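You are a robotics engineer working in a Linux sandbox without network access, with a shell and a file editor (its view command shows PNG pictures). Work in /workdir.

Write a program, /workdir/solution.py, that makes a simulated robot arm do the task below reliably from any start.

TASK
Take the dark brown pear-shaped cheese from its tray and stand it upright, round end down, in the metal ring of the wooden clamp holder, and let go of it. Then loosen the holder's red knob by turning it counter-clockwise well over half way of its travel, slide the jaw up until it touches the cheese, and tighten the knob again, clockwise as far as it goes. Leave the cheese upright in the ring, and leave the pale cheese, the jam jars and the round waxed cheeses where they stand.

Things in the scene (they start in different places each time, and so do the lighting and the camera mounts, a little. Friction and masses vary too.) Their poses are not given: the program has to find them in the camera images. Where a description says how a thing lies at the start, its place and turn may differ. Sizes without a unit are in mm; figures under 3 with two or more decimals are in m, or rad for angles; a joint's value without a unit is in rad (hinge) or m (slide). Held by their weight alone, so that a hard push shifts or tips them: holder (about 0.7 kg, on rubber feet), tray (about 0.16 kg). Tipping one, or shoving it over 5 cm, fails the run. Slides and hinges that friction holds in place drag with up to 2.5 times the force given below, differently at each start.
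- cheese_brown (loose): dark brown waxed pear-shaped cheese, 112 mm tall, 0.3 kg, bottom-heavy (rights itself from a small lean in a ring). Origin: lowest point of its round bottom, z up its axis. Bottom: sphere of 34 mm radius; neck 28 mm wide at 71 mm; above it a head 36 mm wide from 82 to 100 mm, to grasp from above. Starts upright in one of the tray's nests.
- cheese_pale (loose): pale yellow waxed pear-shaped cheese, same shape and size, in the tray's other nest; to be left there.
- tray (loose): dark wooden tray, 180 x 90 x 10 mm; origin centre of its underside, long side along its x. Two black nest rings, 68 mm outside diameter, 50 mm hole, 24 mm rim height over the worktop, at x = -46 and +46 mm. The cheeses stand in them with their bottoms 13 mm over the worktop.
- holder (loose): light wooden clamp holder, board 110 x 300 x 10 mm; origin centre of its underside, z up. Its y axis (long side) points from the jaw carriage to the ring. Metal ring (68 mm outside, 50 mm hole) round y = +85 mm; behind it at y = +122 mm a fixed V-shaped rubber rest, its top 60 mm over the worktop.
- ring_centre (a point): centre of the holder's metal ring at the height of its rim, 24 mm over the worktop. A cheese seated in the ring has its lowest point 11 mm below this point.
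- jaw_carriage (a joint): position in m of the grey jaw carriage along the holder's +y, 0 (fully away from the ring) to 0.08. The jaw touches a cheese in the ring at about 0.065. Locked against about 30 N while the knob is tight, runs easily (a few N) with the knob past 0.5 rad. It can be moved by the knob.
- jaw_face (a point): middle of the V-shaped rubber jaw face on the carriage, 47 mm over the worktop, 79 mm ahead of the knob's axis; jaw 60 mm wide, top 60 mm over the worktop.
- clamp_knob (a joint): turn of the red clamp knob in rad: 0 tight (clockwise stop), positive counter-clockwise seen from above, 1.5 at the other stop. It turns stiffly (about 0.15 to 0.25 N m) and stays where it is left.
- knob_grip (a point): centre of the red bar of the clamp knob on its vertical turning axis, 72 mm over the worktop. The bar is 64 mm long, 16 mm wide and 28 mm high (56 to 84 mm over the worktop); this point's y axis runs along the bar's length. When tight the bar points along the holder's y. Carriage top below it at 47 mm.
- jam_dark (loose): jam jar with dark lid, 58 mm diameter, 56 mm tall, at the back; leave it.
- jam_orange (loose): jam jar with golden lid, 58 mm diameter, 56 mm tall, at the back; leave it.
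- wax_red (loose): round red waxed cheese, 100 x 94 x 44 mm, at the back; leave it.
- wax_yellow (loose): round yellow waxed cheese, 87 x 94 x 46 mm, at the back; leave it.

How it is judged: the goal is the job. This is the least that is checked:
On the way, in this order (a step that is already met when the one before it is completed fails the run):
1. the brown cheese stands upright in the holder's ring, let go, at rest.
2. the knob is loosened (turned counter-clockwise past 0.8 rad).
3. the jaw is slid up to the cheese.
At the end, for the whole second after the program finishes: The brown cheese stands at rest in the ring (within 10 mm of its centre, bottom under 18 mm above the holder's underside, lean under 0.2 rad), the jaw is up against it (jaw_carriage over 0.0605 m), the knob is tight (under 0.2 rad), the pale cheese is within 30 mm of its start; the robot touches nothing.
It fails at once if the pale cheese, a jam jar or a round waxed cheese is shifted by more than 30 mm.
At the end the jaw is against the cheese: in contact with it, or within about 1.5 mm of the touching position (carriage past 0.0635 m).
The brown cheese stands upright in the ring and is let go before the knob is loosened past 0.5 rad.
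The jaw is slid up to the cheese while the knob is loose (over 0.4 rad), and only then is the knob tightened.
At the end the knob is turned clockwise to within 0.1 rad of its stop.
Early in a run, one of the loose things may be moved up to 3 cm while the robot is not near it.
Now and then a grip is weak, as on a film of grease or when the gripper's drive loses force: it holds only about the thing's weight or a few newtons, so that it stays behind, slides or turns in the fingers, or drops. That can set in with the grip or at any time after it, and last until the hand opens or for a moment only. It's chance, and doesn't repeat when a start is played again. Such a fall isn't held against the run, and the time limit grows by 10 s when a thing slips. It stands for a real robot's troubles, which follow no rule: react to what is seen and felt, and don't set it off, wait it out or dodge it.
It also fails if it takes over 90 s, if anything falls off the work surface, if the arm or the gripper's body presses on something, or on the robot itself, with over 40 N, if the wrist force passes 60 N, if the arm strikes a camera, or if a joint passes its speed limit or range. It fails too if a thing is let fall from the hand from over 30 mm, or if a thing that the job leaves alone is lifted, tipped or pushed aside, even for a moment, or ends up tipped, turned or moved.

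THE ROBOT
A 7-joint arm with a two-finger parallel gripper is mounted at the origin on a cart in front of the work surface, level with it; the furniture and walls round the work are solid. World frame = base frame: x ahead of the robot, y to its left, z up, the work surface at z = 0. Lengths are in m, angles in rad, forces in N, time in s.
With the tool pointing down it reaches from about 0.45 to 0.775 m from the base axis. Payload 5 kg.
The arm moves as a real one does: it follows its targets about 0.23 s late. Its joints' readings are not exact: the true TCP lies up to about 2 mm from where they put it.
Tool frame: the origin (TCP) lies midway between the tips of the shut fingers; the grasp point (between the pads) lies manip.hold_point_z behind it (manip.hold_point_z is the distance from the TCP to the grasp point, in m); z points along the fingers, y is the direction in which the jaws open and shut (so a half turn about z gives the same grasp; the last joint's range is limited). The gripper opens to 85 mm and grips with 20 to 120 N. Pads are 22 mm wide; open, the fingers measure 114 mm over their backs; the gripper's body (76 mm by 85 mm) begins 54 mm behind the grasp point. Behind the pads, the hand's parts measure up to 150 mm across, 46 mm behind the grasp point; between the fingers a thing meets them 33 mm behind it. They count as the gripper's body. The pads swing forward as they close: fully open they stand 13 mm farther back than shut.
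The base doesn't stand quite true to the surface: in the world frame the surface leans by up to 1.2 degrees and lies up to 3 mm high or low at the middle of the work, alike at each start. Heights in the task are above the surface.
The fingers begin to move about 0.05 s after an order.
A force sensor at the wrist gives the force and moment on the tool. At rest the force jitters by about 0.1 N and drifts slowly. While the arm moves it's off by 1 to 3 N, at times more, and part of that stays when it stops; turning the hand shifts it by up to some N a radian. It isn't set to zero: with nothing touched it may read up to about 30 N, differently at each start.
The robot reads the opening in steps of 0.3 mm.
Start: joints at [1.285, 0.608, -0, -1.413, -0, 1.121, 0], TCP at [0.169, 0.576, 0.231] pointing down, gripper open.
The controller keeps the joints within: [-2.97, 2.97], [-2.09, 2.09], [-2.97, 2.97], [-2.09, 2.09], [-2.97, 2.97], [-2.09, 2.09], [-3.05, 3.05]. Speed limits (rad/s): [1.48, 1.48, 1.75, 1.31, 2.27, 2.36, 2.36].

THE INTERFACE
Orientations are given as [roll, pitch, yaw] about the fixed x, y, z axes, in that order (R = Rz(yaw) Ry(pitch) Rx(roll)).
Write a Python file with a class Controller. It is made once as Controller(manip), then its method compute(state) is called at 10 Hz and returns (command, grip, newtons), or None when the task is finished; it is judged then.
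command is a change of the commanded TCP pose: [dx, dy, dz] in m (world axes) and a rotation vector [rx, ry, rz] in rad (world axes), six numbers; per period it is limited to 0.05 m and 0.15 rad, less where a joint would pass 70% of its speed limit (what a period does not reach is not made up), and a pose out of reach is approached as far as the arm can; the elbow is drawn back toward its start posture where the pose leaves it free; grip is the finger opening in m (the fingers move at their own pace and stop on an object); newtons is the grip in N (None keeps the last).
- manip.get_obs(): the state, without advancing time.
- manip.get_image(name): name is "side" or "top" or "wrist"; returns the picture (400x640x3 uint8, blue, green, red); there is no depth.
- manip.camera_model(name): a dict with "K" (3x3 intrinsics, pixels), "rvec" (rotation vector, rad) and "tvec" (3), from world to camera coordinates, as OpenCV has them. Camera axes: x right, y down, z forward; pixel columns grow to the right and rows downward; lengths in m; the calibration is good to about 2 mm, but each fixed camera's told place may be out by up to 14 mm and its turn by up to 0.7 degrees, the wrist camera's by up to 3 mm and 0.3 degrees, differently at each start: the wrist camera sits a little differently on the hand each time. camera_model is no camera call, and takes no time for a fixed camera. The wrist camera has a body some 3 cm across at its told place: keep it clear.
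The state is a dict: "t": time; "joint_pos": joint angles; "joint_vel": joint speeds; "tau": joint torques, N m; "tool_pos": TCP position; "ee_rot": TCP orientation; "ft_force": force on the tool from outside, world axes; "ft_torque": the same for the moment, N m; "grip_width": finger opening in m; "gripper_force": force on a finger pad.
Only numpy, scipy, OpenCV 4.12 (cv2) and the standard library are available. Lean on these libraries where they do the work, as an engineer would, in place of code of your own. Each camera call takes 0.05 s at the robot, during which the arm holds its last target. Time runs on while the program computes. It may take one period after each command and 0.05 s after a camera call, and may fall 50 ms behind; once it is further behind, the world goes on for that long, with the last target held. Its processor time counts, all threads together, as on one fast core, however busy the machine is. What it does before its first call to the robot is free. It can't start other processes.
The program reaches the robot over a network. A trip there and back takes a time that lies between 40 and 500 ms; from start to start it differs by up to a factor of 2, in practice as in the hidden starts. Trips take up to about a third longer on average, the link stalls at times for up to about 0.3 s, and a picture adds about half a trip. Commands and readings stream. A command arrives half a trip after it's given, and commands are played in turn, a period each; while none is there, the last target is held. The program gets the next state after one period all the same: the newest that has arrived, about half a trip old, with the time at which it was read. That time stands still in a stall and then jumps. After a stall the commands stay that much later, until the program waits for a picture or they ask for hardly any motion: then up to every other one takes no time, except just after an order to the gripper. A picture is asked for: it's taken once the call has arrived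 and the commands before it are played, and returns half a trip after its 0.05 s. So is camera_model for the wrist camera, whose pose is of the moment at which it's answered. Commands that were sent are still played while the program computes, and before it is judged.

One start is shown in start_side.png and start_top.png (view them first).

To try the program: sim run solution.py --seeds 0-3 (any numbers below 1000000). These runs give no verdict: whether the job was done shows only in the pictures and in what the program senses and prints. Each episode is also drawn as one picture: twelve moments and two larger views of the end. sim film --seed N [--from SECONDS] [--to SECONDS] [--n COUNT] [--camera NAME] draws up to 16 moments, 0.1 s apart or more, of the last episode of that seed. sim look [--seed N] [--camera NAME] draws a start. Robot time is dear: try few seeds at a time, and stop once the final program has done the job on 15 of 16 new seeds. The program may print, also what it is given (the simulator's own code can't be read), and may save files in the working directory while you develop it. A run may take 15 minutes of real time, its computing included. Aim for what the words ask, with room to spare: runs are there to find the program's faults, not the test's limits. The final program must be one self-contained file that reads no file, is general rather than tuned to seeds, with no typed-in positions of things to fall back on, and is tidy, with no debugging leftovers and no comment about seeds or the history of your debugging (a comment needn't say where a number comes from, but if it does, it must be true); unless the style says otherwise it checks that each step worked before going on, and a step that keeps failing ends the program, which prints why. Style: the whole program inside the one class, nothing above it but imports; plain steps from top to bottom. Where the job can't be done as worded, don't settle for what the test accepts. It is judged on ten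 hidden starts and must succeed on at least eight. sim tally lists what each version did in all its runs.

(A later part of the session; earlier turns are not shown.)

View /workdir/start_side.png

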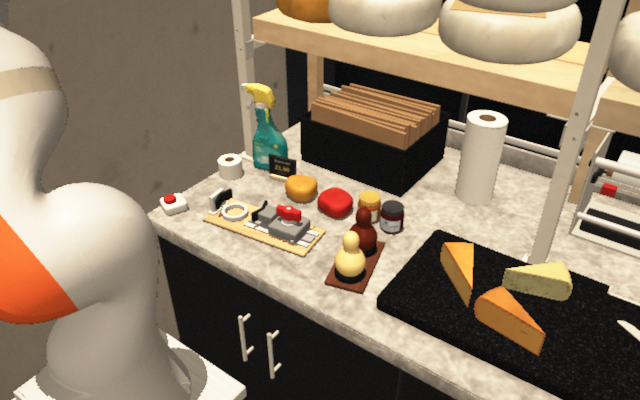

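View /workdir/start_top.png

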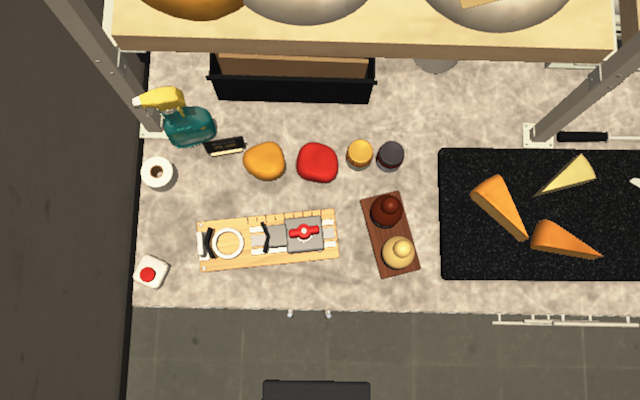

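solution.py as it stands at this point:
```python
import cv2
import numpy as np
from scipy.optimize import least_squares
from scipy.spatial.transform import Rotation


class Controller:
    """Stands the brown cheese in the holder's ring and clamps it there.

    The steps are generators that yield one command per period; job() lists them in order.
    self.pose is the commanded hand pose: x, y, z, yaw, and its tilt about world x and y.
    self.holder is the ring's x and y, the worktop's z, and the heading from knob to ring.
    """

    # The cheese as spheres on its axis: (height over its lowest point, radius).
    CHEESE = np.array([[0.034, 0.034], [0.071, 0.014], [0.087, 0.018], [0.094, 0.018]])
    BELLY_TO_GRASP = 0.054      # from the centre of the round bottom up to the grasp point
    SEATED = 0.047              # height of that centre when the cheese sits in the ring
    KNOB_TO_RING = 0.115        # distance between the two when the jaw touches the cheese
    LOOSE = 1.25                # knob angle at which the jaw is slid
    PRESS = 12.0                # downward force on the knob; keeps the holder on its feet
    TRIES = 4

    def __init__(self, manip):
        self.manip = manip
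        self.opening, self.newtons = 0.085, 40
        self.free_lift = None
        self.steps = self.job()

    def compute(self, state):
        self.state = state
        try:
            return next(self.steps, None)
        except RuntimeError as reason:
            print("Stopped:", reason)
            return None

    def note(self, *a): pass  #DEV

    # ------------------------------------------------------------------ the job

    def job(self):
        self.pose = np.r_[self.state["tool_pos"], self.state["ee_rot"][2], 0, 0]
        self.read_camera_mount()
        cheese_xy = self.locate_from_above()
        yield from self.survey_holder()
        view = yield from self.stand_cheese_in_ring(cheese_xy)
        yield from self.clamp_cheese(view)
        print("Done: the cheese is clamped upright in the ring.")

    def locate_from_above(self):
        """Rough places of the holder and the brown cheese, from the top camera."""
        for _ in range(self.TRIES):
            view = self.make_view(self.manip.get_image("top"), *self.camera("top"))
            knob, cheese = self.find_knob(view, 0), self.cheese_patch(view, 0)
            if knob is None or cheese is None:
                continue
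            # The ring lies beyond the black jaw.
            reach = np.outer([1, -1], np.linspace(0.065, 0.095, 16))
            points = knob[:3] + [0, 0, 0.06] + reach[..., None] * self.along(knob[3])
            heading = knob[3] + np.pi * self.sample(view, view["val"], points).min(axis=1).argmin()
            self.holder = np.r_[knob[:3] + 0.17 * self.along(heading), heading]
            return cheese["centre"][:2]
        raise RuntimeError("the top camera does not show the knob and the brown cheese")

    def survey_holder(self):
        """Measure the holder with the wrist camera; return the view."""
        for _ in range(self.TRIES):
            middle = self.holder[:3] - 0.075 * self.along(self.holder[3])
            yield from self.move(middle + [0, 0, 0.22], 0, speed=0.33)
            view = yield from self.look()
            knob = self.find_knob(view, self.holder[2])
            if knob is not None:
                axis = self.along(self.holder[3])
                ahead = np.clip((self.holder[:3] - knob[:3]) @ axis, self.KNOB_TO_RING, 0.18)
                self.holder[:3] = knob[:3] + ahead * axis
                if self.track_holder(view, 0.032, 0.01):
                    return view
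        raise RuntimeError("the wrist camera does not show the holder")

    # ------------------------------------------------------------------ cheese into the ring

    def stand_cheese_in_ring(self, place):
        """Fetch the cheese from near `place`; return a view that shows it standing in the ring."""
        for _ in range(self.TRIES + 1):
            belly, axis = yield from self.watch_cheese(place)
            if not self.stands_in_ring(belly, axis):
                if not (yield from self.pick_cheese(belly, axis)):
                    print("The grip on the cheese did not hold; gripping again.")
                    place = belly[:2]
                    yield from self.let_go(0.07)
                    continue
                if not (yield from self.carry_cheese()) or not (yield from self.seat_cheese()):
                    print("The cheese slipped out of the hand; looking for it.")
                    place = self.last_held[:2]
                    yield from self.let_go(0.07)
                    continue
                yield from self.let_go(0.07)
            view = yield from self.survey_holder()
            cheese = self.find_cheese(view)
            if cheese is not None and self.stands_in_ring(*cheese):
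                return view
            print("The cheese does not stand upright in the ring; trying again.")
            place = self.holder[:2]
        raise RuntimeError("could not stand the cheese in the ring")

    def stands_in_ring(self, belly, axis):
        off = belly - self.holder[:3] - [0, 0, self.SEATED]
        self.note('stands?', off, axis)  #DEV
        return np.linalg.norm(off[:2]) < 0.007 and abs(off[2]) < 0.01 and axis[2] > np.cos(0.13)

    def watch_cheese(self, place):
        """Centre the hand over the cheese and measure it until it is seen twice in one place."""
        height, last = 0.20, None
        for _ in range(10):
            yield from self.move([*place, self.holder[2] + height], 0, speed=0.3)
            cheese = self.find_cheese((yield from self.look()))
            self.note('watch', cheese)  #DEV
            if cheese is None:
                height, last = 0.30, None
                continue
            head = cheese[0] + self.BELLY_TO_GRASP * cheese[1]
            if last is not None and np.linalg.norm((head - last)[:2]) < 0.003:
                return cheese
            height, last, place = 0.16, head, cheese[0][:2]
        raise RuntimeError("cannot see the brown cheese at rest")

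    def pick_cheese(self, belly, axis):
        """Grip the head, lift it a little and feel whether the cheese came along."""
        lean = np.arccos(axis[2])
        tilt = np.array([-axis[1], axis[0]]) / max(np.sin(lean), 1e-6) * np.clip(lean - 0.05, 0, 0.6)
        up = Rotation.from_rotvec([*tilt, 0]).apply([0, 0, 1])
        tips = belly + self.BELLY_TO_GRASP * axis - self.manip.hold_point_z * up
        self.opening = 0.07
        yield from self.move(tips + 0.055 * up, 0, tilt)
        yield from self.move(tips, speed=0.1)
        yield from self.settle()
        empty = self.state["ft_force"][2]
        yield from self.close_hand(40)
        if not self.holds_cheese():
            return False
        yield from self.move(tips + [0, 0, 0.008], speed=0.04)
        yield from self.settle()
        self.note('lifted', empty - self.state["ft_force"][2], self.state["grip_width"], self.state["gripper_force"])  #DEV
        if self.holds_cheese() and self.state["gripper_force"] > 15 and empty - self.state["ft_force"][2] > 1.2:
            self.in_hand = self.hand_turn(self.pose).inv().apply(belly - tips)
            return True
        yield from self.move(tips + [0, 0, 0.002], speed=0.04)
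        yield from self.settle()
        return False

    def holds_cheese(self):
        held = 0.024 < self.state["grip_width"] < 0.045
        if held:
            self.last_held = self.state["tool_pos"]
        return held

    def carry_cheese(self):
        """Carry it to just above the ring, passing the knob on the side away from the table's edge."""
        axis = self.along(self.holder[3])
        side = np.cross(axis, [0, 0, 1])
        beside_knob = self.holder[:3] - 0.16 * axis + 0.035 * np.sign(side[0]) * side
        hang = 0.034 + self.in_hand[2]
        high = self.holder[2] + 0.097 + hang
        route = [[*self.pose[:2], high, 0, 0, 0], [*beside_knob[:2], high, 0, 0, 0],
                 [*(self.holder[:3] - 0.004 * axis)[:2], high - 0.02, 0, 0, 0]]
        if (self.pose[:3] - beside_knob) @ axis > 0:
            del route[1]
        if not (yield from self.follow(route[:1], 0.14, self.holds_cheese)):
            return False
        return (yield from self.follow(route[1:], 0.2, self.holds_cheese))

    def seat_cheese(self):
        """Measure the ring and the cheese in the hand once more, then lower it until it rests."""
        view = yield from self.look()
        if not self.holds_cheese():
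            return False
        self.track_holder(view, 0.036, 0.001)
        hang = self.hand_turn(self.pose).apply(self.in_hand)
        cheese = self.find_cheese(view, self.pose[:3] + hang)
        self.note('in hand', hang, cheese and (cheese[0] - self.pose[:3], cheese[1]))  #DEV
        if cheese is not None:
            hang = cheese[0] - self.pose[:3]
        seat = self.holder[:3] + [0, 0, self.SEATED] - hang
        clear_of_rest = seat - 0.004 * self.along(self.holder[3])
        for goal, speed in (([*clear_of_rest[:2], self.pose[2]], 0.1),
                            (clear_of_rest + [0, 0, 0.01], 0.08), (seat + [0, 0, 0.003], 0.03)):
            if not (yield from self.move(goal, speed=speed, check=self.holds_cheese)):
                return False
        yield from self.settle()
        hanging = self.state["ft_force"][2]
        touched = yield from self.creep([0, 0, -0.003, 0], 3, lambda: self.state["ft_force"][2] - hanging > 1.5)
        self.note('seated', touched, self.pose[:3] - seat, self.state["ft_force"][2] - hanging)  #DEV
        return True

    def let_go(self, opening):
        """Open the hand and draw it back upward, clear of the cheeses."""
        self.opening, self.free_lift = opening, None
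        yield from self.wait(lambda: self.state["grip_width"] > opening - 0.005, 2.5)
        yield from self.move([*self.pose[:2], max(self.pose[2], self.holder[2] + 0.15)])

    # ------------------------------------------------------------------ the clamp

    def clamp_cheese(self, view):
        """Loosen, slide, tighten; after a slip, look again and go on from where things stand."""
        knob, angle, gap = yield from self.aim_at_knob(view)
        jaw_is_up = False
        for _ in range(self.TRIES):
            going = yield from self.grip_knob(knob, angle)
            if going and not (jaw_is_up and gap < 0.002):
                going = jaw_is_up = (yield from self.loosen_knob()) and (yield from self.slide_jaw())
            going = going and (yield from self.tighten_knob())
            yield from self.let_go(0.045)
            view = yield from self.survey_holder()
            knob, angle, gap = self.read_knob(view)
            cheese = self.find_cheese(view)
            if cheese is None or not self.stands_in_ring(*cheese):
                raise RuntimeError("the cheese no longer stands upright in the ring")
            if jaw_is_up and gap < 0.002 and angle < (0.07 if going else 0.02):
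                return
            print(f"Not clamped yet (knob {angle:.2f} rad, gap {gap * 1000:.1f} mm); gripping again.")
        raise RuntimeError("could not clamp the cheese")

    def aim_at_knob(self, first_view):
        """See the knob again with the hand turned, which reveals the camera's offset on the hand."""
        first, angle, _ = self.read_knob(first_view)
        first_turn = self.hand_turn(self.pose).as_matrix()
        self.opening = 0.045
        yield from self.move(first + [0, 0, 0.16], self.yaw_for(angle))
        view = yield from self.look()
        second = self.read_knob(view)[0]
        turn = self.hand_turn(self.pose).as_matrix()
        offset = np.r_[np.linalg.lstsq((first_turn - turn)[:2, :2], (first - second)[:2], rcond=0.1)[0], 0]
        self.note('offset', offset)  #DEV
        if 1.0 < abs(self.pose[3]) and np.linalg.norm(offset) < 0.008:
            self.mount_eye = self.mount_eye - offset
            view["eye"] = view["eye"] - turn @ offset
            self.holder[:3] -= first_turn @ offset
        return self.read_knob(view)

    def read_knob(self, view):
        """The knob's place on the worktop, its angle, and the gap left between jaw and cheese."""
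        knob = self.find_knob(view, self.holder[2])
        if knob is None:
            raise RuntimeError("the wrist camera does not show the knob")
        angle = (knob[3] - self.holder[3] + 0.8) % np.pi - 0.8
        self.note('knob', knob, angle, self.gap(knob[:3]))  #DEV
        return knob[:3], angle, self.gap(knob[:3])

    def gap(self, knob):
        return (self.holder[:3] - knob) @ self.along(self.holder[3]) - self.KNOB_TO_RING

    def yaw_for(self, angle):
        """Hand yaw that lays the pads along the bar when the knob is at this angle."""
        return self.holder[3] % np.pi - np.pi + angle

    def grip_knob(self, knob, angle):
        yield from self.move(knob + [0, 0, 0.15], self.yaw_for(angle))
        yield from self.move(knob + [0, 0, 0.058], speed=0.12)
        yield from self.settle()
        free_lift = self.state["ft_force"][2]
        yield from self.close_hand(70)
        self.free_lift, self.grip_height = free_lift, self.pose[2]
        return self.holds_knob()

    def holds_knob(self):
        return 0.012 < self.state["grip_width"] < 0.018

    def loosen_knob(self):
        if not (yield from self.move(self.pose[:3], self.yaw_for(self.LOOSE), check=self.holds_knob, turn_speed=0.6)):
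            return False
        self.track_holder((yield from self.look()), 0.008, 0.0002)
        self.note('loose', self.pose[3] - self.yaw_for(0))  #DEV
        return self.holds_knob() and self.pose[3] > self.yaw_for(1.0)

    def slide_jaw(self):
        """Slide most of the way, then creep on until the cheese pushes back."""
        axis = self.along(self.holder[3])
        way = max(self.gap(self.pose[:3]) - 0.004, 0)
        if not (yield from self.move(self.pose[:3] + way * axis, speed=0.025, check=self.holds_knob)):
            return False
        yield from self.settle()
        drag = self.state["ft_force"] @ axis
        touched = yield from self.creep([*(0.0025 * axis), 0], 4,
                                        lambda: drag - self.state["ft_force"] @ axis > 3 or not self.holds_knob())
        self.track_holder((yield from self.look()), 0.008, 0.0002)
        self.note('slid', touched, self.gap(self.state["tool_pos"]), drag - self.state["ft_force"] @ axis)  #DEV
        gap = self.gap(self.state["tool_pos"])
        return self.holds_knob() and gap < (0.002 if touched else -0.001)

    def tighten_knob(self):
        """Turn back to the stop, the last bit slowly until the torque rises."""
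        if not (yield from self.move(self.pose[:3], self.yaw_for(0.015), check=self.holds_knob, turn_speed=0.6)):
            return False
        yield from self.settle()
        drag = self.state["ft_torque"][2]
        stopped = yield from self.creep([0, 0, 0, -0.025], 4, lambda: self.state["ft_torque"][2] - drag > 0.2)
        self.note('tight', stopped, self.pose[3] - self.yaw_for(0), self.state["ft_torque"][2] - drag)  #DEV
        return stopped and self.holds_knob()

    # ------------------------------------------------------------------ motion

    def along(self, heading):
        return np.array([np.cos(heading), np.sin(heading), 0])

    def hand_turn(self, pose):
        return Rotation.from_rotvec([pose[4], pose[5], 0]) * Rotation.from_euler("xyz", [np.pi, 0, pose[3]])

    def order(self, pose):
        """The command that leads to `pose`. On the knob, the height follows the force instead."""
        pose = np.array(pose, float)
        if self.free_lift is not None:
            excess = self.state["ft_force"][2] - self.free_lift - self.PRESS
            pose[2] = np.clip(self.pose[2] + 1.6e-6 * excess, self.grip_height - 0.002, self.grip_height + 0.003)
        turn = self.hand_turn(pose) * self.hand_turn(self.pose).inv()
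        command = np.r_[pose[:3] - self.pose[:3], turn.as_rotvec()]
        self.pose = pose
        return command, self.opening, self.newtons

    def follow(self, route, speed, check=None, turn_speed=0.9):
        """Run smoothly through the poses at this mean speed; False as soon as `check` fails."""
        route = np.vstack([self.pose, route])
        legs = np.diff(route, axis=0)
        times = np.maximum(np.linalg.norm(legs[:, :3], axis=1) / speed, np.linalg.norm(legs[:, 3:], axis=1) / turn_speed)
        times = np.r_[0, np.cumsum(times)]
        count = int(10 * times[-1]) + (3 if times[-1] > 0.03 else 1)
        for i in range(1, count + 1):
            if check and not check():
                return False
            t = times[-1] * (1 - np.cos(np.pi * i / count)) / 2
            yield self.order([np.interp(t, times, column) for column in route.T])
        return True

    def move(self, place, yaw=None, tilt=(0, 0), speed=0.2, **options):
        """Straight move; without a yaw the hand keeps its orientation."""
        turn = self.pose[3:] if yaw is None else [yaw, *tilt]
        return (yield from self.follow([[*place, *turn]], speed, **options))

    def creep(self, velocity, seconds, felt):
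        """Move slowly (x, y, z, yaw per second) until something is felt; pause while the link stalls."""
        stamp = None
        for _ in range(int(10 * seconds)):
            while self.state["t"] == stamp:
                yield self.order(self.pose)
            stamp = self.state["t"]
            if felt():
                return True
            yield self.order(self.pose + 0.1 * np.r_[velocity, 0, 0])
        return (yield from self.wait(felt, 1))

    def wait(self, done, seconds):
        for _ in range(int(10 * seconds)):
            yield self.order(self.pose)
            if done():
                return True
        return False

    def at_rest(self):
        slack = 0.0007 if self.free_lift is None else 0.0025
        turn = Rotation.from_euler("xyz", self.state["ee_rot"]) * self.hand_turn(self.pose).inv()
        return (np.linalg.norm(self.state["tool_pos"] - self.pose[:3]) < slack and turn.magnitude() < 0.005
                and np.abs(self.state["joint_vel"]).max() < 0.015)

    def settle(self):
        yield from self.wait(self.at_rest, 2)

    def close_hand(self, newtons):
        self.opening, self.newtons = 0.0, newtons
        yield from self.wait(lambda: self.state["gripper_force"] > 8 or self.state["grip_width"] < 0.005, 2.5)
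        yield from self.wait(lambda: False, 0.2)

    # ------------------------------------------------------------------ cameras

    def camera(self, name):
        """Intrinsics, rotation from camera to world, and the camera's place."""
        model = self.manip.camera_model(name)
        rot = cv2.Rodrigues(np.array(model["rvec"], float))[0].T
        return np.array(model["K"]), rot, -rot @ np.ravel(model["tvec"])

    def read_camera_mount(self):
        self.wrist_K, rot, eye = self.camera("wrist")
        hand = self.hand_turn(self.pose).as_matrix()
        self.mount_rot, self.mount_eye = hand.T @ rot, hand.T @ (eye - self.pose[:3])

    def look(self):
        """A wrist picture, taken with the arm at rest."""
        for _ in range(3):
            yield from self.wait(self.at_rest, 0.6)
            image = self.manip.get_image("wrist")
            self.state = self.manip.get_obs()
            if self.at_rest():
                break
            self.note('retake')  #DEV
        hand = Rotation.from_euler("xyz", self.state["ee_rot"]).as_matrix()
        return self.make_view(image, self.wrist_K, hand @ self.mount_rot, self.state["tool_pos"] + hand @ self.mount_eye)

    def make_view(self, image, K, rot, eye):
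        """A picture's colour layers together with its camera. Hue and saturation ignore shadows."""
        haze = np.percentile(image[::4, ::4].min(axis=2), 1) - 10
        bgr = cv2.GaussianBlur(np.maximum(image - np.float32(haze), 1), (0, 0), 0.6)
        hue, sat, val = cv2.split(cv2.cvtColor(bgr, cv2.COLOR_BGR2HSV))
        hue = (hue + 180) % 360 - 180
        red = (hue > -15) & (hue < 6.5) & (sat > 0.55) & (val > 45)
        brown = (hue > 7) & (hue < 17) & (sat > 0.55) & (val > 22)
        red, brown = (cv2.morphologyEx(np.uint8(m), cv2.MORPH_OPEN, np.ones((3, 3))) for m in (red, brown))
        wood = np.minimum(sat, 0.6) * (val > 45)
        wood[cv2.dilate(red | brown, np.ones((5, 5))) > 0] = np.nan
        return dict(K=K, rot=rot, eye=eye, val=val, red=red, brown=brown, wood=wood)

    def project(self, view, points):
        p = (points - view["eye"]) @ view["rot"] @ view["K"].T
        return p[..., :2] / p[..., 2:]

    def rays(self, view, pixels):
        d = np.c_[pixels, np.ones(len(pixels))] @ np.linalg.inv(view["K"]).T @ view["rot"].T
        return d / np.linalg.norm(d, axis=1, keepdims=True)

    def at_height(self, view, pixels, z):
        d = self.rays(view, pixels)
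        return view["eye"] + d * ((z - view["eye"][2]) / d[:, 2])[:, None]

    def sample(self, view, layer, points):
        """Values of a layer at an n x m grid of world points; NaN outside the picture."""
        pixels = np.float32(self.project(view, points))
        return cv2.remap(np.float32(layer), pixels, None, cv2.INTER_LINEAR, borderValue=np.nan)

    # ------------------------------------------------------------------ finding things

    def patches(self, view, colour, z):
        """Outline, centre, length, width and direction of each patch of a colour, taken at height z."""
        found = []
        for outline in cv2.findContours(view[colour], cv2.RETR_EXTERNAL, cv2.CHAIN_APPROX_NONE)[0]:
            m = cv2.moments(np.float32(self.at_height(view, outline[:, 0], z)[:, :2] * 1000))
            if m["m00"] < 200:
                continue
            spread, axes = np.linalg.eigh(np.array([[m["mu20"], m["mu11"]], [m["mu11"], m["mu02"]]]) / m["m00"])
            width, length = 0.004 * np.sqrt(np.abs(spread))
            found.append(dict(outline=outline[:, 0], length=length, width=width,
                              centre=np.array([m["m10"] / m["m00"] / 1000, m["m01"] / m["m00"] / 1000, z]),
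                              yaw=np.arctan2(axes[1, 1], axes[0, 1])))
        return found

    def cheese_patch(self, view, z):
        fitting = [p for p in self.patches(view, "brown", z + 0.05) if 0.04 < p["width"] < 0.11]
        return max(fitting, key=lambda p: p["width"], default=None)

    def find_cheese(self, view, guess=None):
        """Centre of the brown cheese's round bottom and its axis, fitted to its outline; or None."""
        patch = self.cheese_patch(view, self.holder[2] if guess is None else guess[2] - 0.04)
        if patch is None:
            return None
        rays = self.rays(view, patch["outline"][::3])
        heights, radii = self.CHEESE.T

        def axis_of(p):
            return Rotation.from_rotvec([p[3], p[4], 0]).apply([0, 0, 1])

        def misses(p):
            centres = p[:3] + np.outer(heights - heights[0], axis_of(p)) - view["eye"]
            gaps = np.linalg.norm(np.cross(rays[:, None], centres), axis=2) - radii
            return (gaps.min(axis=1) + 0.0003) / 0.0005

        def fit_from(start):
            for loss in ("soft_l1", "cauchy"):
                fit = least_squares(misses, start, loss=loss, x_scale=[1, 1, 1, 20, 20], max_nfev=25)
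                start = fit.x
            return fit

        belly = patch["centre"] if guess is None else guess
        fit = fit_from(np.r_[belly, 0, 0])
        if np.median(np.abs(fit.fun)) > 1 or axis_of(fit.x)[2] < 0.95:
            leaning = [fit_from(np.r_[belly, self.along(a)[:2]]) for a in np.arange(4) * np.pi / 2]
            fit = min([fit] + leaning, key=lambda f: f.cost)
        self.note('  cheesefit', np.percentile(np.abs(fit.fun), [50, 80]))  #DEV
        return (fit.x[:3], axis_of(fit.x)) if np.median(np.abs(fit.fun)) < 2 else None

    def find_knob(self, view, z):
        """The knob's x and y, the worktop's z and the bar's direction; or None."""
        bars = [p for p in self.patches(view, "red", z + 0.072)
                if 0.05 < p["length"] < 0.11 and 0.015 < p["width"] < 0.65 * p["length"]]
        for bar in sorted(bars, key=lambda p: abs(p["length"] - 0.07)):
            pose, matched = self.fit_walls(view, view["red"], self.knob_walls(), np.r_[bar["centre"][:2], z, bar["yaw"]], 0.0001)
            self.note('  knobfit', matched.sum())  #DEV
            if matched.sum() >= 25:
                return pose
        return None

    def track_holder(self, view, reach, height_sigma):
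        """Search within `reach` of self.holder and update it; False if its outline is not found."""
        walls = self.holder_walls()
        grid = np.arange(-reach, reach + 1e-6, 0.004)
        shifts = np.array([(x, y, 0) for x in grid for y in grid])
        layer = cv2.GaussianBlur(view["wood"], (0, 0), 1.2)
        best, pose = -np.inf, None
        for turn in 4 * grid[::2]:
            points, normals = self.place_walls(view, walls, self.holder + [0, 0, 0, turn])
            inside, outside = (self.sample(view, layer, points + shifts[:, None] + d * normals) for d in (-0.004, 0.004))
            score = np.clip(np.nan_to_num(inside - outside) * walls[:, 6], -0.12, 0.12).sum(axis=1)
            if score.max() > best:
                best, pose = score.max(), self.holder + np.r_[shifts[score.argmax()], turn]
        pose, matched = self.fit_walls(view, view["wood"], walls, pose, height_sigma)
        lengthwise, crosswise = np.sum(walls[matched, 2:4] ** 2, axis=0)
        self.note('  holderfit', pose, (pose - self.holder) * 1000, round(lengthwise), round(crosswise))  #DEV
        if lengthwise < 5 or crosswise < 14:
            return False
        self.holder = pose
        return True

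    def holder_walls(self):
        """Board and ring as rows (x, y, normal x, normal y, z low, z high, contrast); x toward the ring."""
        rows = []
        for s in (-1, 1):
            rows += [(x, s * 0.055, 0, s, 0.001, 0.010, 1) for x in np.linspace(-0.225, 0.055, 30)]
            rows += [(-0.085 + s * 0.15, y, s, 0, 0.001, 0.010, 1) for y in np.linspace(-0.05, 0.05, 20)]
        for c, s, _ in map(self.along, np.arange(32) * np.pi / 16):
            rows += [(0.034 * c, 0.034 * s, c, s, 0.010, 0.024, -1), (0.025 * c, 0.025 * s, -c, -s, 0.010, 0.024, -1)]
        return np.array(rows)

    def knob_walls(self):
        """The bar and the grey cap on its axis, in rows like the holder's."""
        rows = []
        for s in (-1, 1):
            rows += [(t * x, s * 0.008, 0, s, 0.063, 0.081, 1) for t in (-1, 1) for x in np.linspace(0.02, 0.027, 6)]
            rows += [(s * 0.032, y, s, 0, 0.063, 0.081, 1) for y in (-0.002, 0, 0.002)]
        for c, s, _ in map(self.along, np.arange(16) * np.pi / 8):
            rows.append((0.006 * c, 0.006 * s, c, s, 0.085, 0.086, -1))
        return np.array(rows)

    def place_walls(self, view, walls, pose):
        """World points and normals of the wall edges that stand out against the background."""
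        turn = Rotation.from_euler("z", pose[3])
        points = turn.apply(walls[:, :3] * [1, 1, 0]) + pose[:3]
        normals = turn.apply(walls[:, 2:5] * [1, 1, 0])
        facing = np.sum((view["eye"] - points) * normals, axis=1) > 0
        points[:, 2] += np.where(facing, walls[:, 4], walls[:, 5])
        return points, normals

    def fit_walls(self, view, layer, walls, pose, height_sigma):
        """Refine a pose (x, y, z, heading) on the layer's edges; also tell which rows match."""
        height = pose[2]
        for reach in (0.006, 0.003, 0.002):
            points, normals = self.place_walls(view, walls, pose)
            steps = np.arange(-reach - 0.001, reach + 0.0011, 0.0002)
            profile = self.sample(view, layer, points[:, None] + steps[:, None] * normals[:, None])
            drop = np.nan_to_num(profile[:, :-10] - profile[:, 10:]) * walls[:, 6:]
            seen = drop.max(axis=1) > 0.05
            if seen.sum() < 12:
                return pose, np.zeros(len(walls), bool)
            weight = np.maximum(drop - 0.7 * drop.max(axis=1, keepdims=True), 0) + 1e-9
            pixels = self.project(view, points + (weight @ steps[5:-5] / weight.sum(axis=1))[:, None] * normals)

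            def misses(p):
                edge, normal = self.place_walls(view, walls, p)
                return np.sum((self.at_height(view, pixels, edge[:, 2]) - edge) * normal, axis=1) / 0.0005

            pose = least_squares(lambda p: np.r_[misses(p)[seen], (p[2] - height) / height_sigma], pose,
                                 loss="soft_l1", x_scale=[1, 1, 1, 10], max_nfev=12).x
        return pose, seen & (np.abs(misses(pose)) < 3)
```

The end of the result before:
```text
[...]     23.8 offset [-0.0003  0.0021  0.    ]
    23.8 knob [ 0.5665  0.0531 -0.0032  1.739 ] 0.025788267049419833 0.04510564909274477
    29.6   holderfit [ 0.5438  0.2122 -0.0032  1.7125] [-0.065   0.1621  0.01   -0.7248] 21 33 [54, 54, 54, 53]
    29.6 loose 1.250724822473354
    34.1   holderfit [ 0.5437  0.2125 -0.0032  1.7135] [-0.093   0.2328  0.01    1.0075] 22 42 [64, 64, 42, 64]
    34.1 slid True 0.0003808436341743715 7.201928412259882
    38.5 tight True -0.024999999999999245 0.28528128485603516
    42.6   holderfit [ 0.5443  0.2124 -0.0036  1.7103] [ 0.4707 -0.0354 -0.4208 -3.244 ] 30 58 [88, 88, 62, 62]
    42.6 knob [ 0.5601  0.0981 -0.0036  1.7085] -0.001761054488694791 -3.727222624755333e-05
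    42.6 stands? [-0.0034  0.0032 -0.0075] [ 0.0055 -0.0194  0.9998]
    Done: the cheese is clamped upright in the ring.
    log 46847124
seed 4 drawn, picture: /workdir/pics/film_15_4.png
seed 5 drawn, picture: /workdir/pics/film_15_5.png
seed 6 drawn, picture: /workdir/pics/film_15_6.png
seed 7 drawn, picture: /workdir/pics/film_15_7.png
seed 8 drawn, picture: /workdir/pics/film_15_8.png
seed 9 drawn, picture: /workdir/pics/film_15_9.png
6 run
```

```bash
cd /workdir; cat > v7.py <<'E'
import pickle,cv2,numpy as np
from src import *
np.set_printoptions(precision=4,suppress=True,linewidth=200)
c=Controller(None); c.note=print; c.holder=np.array([.5,.2,-.0035,1.6]); o=[]
for f,i in (('53643308',2),('53643308',4),('46847124',5),('46847124',-1)):
    L,V,N=pickle.load(open(f'd/{f}.pkl','rb')); v=c.make_view(*V[i][1]); im=V[i][1][0]; m=im.copy(); m[v['brownish']>0]=(0,200,0); m[v['brown']>0]=(150,60,0); m[v['red']>0]=(150,0,200)
    print(c.find_cheese(v))
    f=np.float32(im); hsv=cv2.cvtColor(f,cv2.COLOR_BGR2HSV)
    o.append(np.hstack([im,m,cv2.applyColorMap(np.uint8(np.clip(hsv[...,0]*8,0,255)),cv2.COLORMAP_TURBO)]))
cv2.imwrite('m.png',np.vstack(o))
E
python3 v7.py
```

View /workdir/m.png

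```text
  cheesefit [1.4412 1.791  1.7475 1.791  1.6766]
None
  cheesefit [1.0238 1.0267 1.5072 1.4739 1.3965]
(array([ 0.4732, -0.1563,  0.0477]), array([ 0.0243, -0.0034,  0.9997]))
  cheesefit [2.1561 0.6923]
(array([0.5403, 0.2121, 0.0363]), array([ 0.0128, -0.0275,  0.9995]))
  cheesefit [2.0321 0.7346 2.085  2.0938 2.0899 2.0033]
(array([0.5409, 0.2156, 0.0358]), array([ 0.0055, -0.0194,  0.9998]))
```

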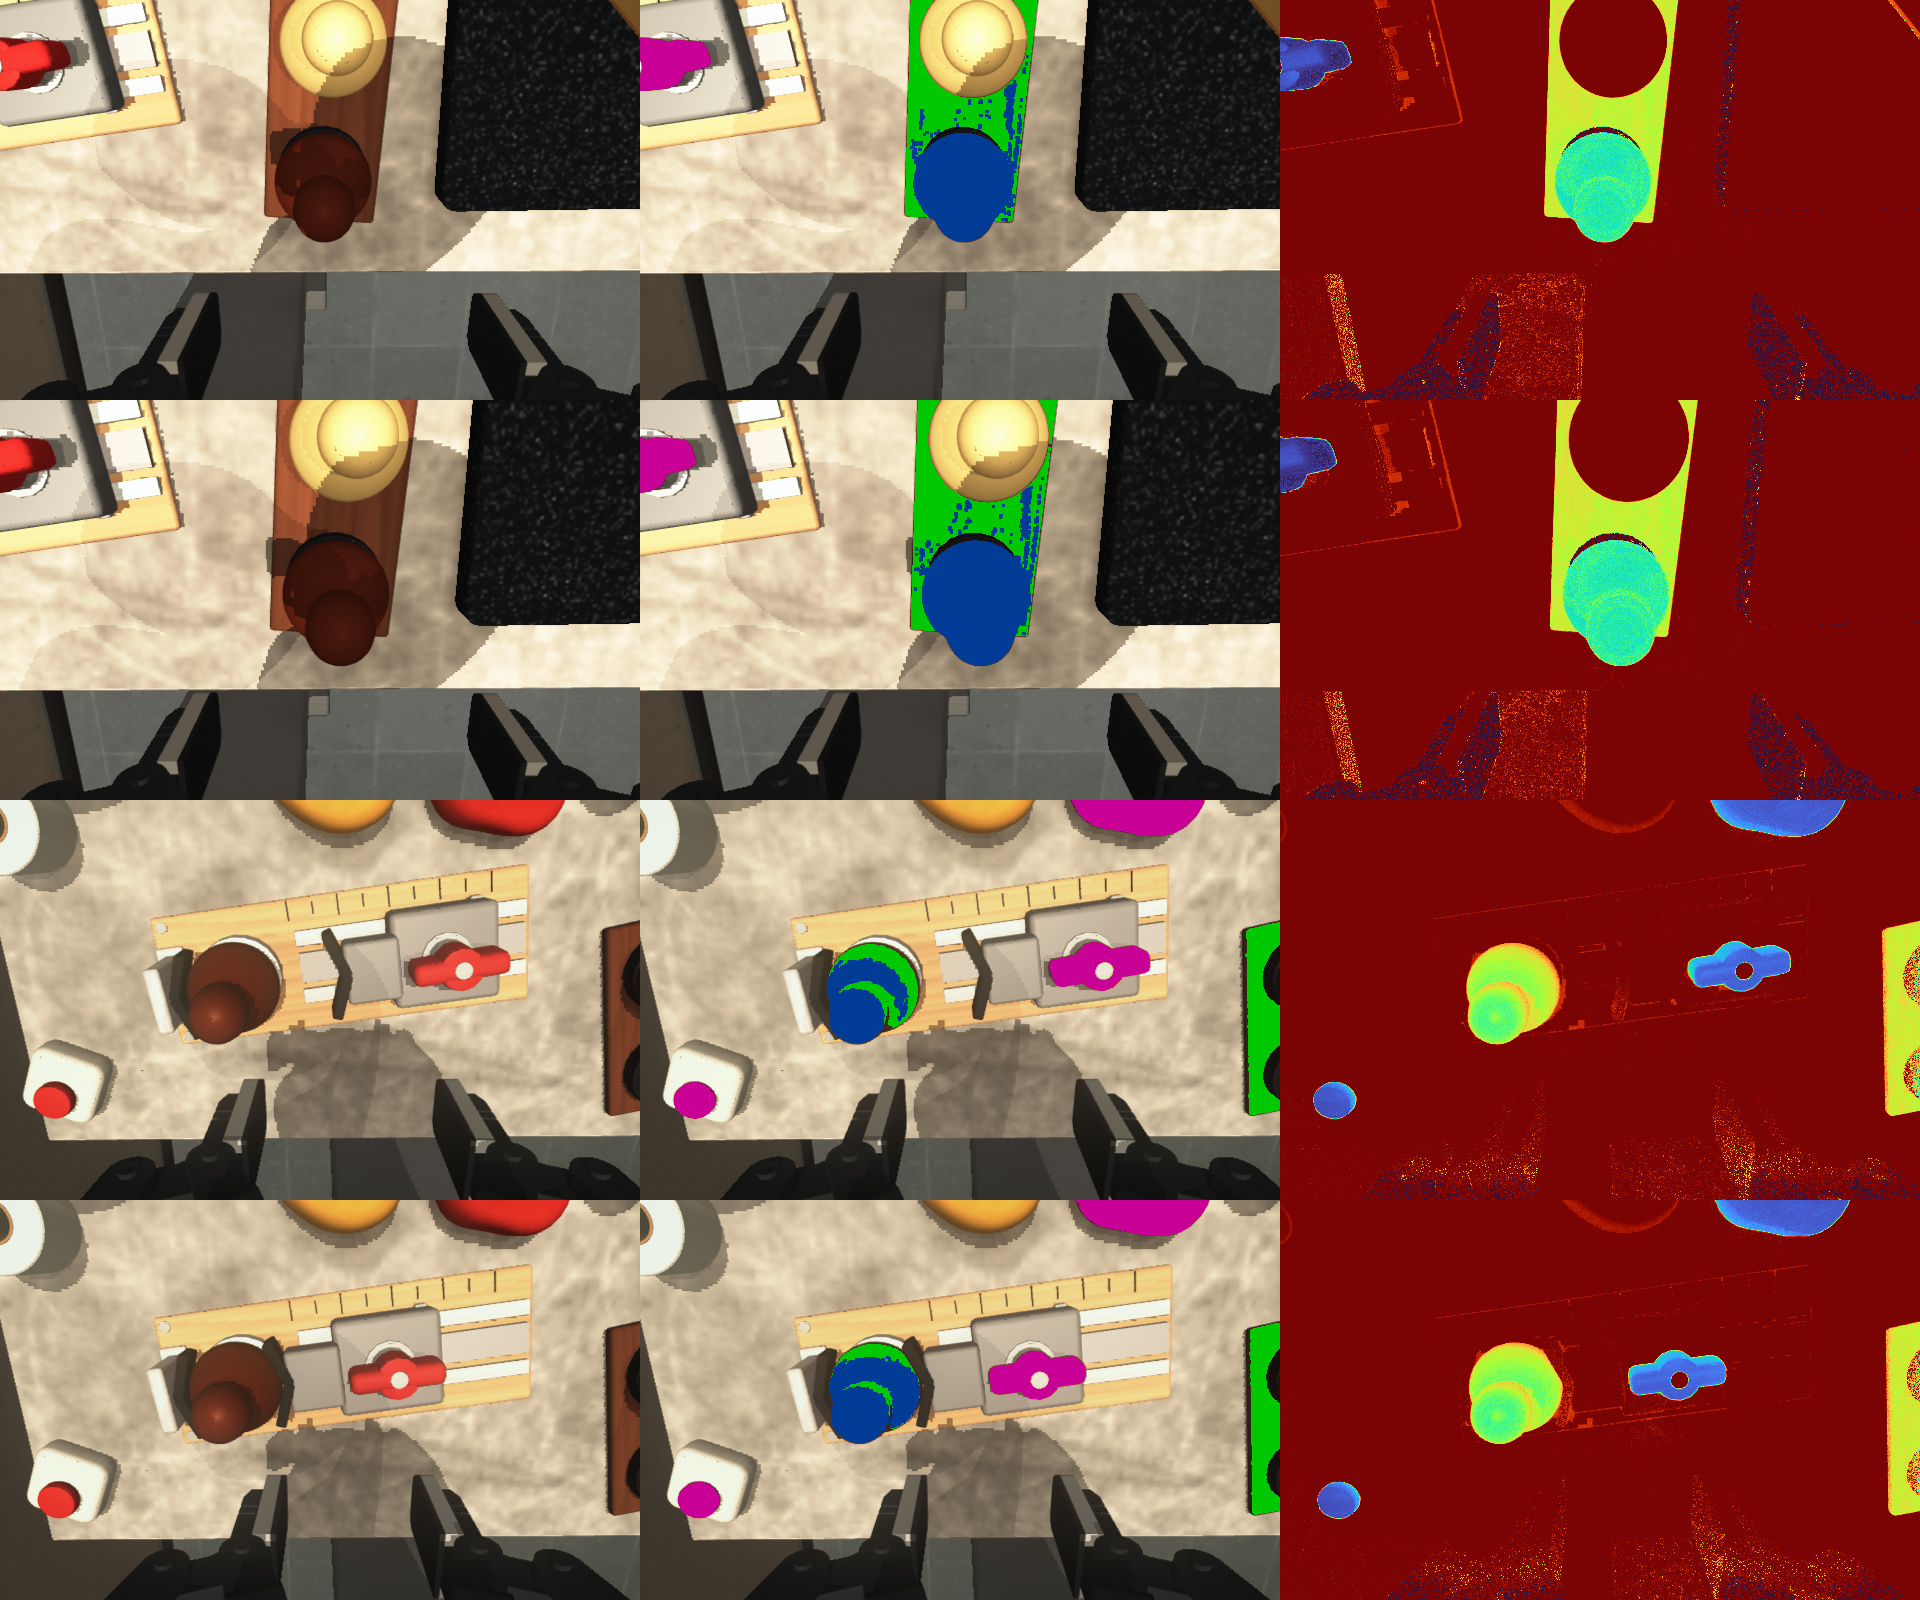

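```bash
cd /workdir; python3 - <<'E'
s=open('src.py').read()
def rep(a,b):
    global s
    assert a in s,a
    s=s.replace(a,b)
a=s.index('        red = (hue > -15)'); b=s.index('    def project')
s=s[:a]+'''        red = (hue > -15) & (hue < 7) & (sat > 0.42) & (val > 45)
        brown_hue = np.where((hue > 6) & (sat > 0.35) & (val > 20), hue, 180)
        wood = np.minimum(raw_sat, 0.6)
        wood[cv2.dilate(np.uint8(red | (brown_hue < 21) | (val < 35)), np.ones((5, 5))) > 0] = np.nan
        return dict(K=K, rot=rot, eye=eye, val=val, red=red, brown_hue=brown_hue, wood=wood)

'''+s[b:]
rep('view["tray"]','(view["brown_hue"] < 26) & (view["val"] < 200)')
rep('''        cover = np.nansum(self.sample(view, (view["brown_hue"] < 26) & (view["val"] < 200), np.array(points)), axis=1)''','''        dark_wood = (view["brown_hue"] < 26) & (view["val"] < 200)
        cover = np.nansum(self.sample(view, dark_wood, np.array(points)), axis=1)''')
rep('def patches(self, view, colour, z)','def patches(self, view, mask, z)')
rep('of each patch of a colour,','of each patch of a mask,')
rep('''        for outline in cv2.findContours(view[colour], cv2''','''        mask = cv2.morphologyEx(np.uint8(mask), cv2.MORPH_OPEN, np.ones((3, 3)))
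        for outline in cv2.findContours(mask, cv2''')
rep('''            m = cv2.moments(''','''            if len(outline) < 30:
                continue
            m = cv2.moments(''')
rep('self.patches(view, "red",','self.patches(view, view["red"],')
a=s.index('    def cheese_patch'); b=s.index('    def fit_cheese')
s=s[:a]+'''    def cheese_patches(self, view, z):
        """Cheese-sized brown patches, the roundest first.

        Cheese and tray are close in hue and glare shifts both, so several hue limits are tried.
        """
        found = [p for limit in (13, 14.5, 16, 18, 20.5, 23, 26)
                 for p in self.patches(view, view["brown_hue"] < limit, z + 0.05)
                 if 0.04 < p["width"] < 0.1 and p["length"] < 0.15]
        return sorted(found, key=lambda p: abs(p["width"] - 0.067) + abs(p["length"] - 0.07))

    def find_cheese(self, view, guess=None):
        """Centre of the brown cheese's round bottom and its axis, fitted to its outline; or None."""
        patches = self.cheese_patches(view, self.holder[2] if guess is None else guess[2] - 0.04)[:8]
        if not patches:
            return None
        starts = [(p["outline"], p["centre"] if guess is None else guess) for p in patches]
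        fits = [self.fit_cheese(view, *start, [0, 0]) for start in starts]
        best = np.argmin([fit[0] for fit in fits])
        if fits[best][0] > 0.0008 or fits[best][2][2] < 0.95:
            fits += [self.fit_cheese(view, *starts[best], self.along(a)[:2]) for a in np.arange(4) * np.pi / 2]
        miss, centre, axis = min(fits, key=lambda fit: fit[0])
        self.note('  cheesefit', np.round([f[0] * 1000 for f in fits], 2))  #DEV
        return (centre, axis) if miss < 0.0011 else None

'''+s[b:]
rep('''            knob, cheese = self.find_knob(view, 0), self.cheese_patch(view, 0)
            if knob is None or cheese is None:''','''            knob, patches = self.find_knob(view, 0), self.cheese_patches(view, 0)
            if knob is None or not patches:''')
rep('''return cheese["centre"][:2], self.toward_other_nest(view, cheese["centre"])''','''return patches[0]["centre"], self.toward_other_nest(view, patches[0]["centre"])''')
rep("cheese, patch = self.find_cheese(view), self.cheese_patch(view, self.holder[2])","cheese, patches = self.find_cheese(view), self.cheese_patches(view, self.holder[2])")
rep('''            elif patch is not None:
                height, last, place = 0.22, None, patch["centre"]''','''            elif patches and np.linalg.norm(patches[0]["centre"][:2] - place[:2]) > 0.02:
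                height, last, place = 0.22, None, patches[0]["centre"]''')
rep('''        view = yield from self.look()
        if not self.holds_cheese():
            return False
        self.track_holder(view, 0.036)
''','''        for _ in range(3):
            view = yield from self.look()
            if not self.holds_cheese():
                return False
            if self.track_holder(view, 0.036):
                break
            # The cheese hides the ring: bring the camera, which sits ahead of the hand, over it.
            yield from self.move(self.pose[:3] - [0.03, 0, 0], speed=0.15)
        else:
            raise RuntimeError("cannot see the ring below the cheese")
''')
rep("offset @ side > 0.06 else","offset @ side > 0.075 else"); rep("(-0.165, 0.075, height)","(-0.165, 0.08, height)")
open('src.py','w').write(s)
E
cat > v8.py <<'E'
import pickle,cv2,numpy as np,glob,time,os
from src import *
np.set_printoptions(precision=3,suppress=True,linewidth=200)
c=Controller(None); c.holder=np.array([.5,.2,-.0035,1.6])
def nt(*a): c.last=a
c.note=nt
for f in sorted(glob.glob('d/[0-9]*.pkl'),key=os.path.getmtime)[1:]:
    L,V,N=pickle.load(open(f,'rb')); print(f); v=c.make_view(*V[0][1]); p=c.cheese_patches(v,0)[0]; print('  top',p['centre'],round(p['width'],3),round(p['length'],3),c.toward_other_nest(v,p['centre']), c.find_knob(v,0),c.last)
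    for i in sorted({2,3,4,5,len(V)-1}):
        a=V[i][1]; v=c.make_view(*a); c.last=None; t=time.time()
        inhand=v['brown_hue'][330:380,330:360].mean()<20 and a[3][2]<.31
        g=a[3]-[.084,.008,.178] if inhand else None
        r=c.find_cheese(v,g); print('  ',i,'H' if inhand else ' ',r and (r[0]-(g if inhand else 0))*1e3,r and r[1],c.last and c.last[1],round(time.time()-t,2))
E
OMP_NUM_THREADS=1 python3 v8.py
```

```text
d/64265090.pkl
  top [ 0.569 -0.208  0.05 ] 0.068 0.068 [-0.092  0.006] [ 0.525  0.082 -0.     1.404] ('  knobfit', np.int64(40))
   2   [ 566.421 -195.659   43.403] [-0.008 -0.015  1.   ] [0.24 0.24 2.27 2.24 2.21 2.21 2.22] 0.32
   3   [ 566.297 -195.874   41.701] [-0.016 -0.019  1.   ] [2.57 0.2  0.18 2.24 2.25 2.26 2.25] 0.33
   4 H [ 0.425  0.471 -2.147] [-0.027 -0.023  0.999] [0.66 1.87 0.64 0.63 0.62 0.62] 0.16
   5   [582.375 251.131  45.892] [ 0.007 -0.007  1.   ] [0.26 0.24 0.25 0.28 0.31 0.43] 0.1
   9   [582.635 252.068  46.581] [0.014 0.002 1.   ] [0.26 0.29 0.29 0.31 0.35 0.42] 0.08
d/50997088.pkl
  top [ 0.492 -0.167  0.05 ] 0.069 0.072 [ 0.09  -0.019] [0.497 0.059 0.    1.397] ('  knobfit', np.int64(45))
   2   [ 478.104 -168.275   40.881] [-0.005 -0.012  1.   ] [0.45 0.21 0.36] 0.03
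   3   [ 478.331 -168.341   40.677] [-0.006 -0.014  1.   ] [0.28 0.2  0.51 2.37 2.33 2.38 2.36] 0.18
   4 H [-0.287  0.323 -1.934] [-0.024 -0.026  0.999] [0.66 0.64 0.63 0.61 0.61 0.61 0.96] 0.09
   5   [528.13  221.825  43.571] [-0.005 -0.017  1.   ] [0.24 0.19 0.2  0.26 0.27 0.33 2.21] 0.09
   9   [530.703 223.708  43.915] [-0.002 -0.017  1.   ] [0.28 0.28 0.31 0.32 0.33 0.36 1.75] 0.09
d/30653548.pkl
  top [ 0.555 -0.1    0.05 ] 0.065 0.066 [-0.091  0.013] [ 0.473  0.064 -0.     1.604] ('  knobfit', np.int64(43))
   2   [ 567.304 -105.112   37.061] [-0.007 -0.014  1.   ] [0.21 0.2  1.09 2.3  2.29 2.28 2.27] 0.17
   3   [ 567.595 -105.246   38.777] [-0.004 -0.017  1.   ] [0.95 0.21 0.22 2.36 2.25 2.25 2.25] 0.17
   4 H [ 0.445  0.247 -1.537] [-0.023 -0.019  1.   ] [1.64 0.95 0.76 0.72 0.72 0.71 0.72] 0.11
   5   [496.665 218.326  40.447] [-0.007 -0.013  1.   ] [0.24 0.39 0.24 0.21 0.27 0.25 2.2 ] 0.13
   10   [495.8   218.114  41.207] [-0.006 -0.015  1.   ] [0.34 0.24 0.21 0.22 0.28 0.25 0.92] 0.14
d/31735424.pkl
  top [ 0.555 -0.1    0.05 ] 0.065 0.066 [-0.091  0.013] [ 0.473  0.064 -0.     1.604] ('  knobfit', np.int64(43))
   2   [ 567.444 -105.124   36.861] [-0.01  -0.017  1.   ] [0.23 0.22 1.1  2.27 2.28 2.28 2.27] 0.29
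   3   [ 568.268 -105.214   41.532] [-0.001 -0.015  1.   ] [0.69 0.23 0.23 2.33 2.25 2.26 2.25] 0.17
   4   None None None 0.0
   5   [625.547  34.539  24.836] [-0.016  0.071  0.997] [0.41 0.41 0.41 0.41 0.41 0.4  0.67] 0.15
   13   [625.453  34.382  23.693] [-0.014  0.075  0.997] [0.41 0.41 0.41 0.41 0.42 0.47 0.71] 0.19
d/43265648.pkl
  top [ 0.555 -0.1    0.05 ] 0.065 0.066 [-0.091  0.013] [ 0.473  0.064 -0.     1.604] ('  knobfit', np.int64(43))
   2   [ 567.799 -105.151   40.489] [-0.002 -0.016  1.   ] [0.19 0.22 1.06 2.25 2.27 2.28 2.27] 0.25
   3   [ 568.044 -105.116   41.265] [-0.002 -0.016  1.   ] [0.92 0.22 0.2  2.2  2.26 2.25 2.25] 0.27
   4   None None None 0.0
   5   [630.763  95.484  23.678] [ 0.118  0.979 -0.164] [1.03 1.58 1.44 2.16 0.49 0.49 1.42 2.65 0.49 0.49 0.5 ] 0.38
   7   [631.953  96.47   27.662] [ 0.113  0.972 -0.206] [1.35 1.35 1.35 1.36 1.43 1.58 1.81 2.28 1.56 1.33 0.43 1.53] 0.53
d/67867240.pkl
  top [ 0.439 -0.127  0.05 ] 0.067 0.068 [0.092 0.006] [ 0.536  0.036 -0.     1.765] ('  knobfit', np.int64(42))
   2   [ 441.258 -129.002   37.161] [-0.02  -0.016  1.   ] [0.42 0.56 0.2  0.2 ] 0.09
   3   [ 441.92  -128.84    39.063] [-0.015 -0.015  1.   ] [0.51 0.72 0.19 0.21] 0.05
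   4   [640.89   76.429  26.986] [-0.021  0.129  0.991] [0.19 0.19 0.19 0.19 0.2  0.24 0.29] 0.14
   5   [640.701  77.643  28.44 ] [0.831 0.302 0.467] [1.7  1.8  1.72 1.31 1.8  1.79 1.36 2.34 1.25 0.19 0.19 1.25] 0.29
   15   [637.424  77.039  21.548] [0.86  0.321 0.397] [1.67 1.79 1.8  1.8  1.81 1.76 1.45 2.39 1.42 0.46 1.14 2.24] 0.33
d/48125194.pkl
  top [ 0.489 -0.188  0.05 ] 0.065 0.072 [0.088 0.025] [ 0.54   0.054 -0.     1.597] ('  knobfit', np.int64(45))
   2   [ 487.728 -180.668   44.089] [ 0.002 -0.016  1.   ] [0.18 0.19 0.19 0.19 2.02 2.42] 0.11
   3   [ 487.486 -180.857   41.889] [-0.012 -0.018  1.   ] [0.19 0.15 0.16 0.22 2.55 2.25 2.25] 0.16
   4 H [0.846 0.052 0.034] [-0.022 -0.03   0.999] [0.65 0.65 0.64 0.64 0.64 0.64 0.86] 0.1
   5   [571.598 229.713  45.586] [-0.004 -0.023  1.   ] [0.29 0.26 0.26 0.3  0.34 0.34 0.47] 0.09
   9   [572.038 232.214  45.244] [-0.004 -0.02   1.   ] [0.32 0.3  0.31 0.32 0.36 0.42 0.36] 0.08
d/30791638.pkl
  top [ 0.555 -0.1    0.05 ] 0.065 0.066 [-0.091  0.013] [ 0.473  0.064 -0.     1.604] ('  knobfit', np.int64(43))
   2   [ 567.353 -105.084   37.229] [-0.004 -0.019  1.   ] [0.2  0.18 1.11 2.36 2.27 2.28 2.27] 0.18
   3   [ 568.078 -105.114   40.836] [-0.007 -0.017  1.   ] [0.6  0.17 0.2  2.38 2.26 2.25 2.25] 0.26
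   4 H [ 0.65  0.13 -0.5 ] [-0.021 -0.016  1.   ] [1.28 0.97 0.79 0.75 0.74 0.74 0.75] 0.17
   5   [496.754 218.344  40.675] [-0.002 -0.013  1.   ] [0.25 0.21 0.27 0.22 0.55 0.24 1.05] 0.17
   9   [496.768 220.034  41.49 ] [ 0.001 -0.022  1.   ] [0.48 0.4  0.32 0.3  0.33 0.33 0.35] 0.15
d/54033677.pkl
  top [ 0.439 -0.127  0.05 ] 0.067 0.068 [0.092 0.006] [ 0.536  0.036 -0.     1.765] ('  knobfit', np.int64(42))
   2   [ 441.717 -128.901   39.195] [-0.01  -0.015  1.   ] [0.4  0.63 0.21 0.22] 0.08
   3   [ 442.06  -128.884   39.446] [-0.014 -0.013  1.   ] [0.59 0.72 0.18 0.2 ] 0.09
   4 H [ 0.393 -0.079 -0.876] [-0.025 -0.025  0.999] [2.07 1.2  0.77 0.76 0.76 0.76 0.76 0.86] 0.25
   5   [519.531 200.083  49.919] [-0.045 -0.095  0.995] [0.28 0.18 0.2  0.17 0.18 0.23 2.12] 0.18
   13   [493.39  218.493  43.059] [ 0.007 -0.011  1.   ] [0.3  0.33 0.32 0.34 0.36 0.38 1.51] 0.16
d/56913980.pkl
  top [ 0.553 -0.071  0.05 ] 0.066 0.067 [-0.084 -0.037] [ 0.528  0.106 -0.     1.507] ('  knobfit', np.int64(42))
   2   [547.468 -70.668  41.143] [-0.017 -0.016  1.   ] [0.25 0.24 2.21 2.37 2.26 2.25 2.25] 0.3
   3   [548.263 -70.665  44.575] [-0.003 -0.014  1.   ] [0.2  0.29 2.04 2.35 2.23 2.23 2.23] 0.35
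   4 H [ 0.43   0.512 -1.71 ] [-0.018 -0.005  1.   ] [0.89 0.65 0.65 0.65 0.66 0.67] 0.13
   5   [532.184 259.735  44.548] [-0.279  0.086  0.956] [0.28 0.24 0.24 0.23 0.28 0.32 1.38] 0.1
   13   [533.186 260.259  45.942] [-0.029  0.038  0.999] [0.32 0.7  0.27 0.27 0.31 0.34 0.38] 0.14
d/53643308.pkl
  top [ 0.473 -0.165  0.05 ] 0.067 0.067 [ 0.092 -0.006] [ 0.538  0.018 -0.     1.773] ('  knobfit', np.int64(45))
   2   [ 472.01  -156.242   43.026] [ 0.002 -0.007  1.   ] [0.2  0.27 2.06 2.42 2.43 2.44 2.44] 0.35
   3   [ 471.628 -156.199   42.48 ] [ 0.006 -0.009  1.   ] [0.22 0.26 2.23 2.42 2.43 2.43 2.42] 0.35
   4   [ 472.076 -156.16    42.535] [-0.002 -0.014  1.   ] [0.24 0.32 2.43 2.41 2.44 2.44 2.46] 0.36
   5 H [-2.097  0.474 -6.411] [-0.027 -0.     1.   ] [0.65 0.61 0.63 0.63 0.6  0.6  1.35] 0.2
   10   [527.532 190.873  43.672] [-0.012  0.012  1.   ] [0.4  0.38 0.39 0.39 0.4  0.43 0.45] 0.13
d/46847124.pkl
  top [ 0.471 -0.151  0.05 ] 0.066 0.067 [0.09  0.019] [ 0.563  0.05  -0.     1.73 ] ('  knobfit', np.int64(40))
   2   [ 458.109 -158.053   44.323] [ 0.006 -0.012  1.   ] [0.58 0.42 0.32 2.14 2.4 ] 0.15
   3   [ 457.434 -158.034   40.267] [-0.018 -0.016  1.   ] [0.38 0.32 0.23 2.25 2.37 2.33 2.3 ] 0.18
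   4 H [-0.26  -0.04  -1.107] [-0.017 -0.033  0.999] [1.24 2.   1.07 0.93 0.74 0.67 0.67] 0.18
   5   [542.375 210.314  42.143] [ 0.016 -0.025  1.   ] [0.48 0.3  1.77 0.27 0.24 2.12] 0.19
   9   [542.933 213.892  42.437] [ 0.018 -0.023  1.   ] [1.15 0.54 0.41 0.35 0.34 1.99] 0.16
```

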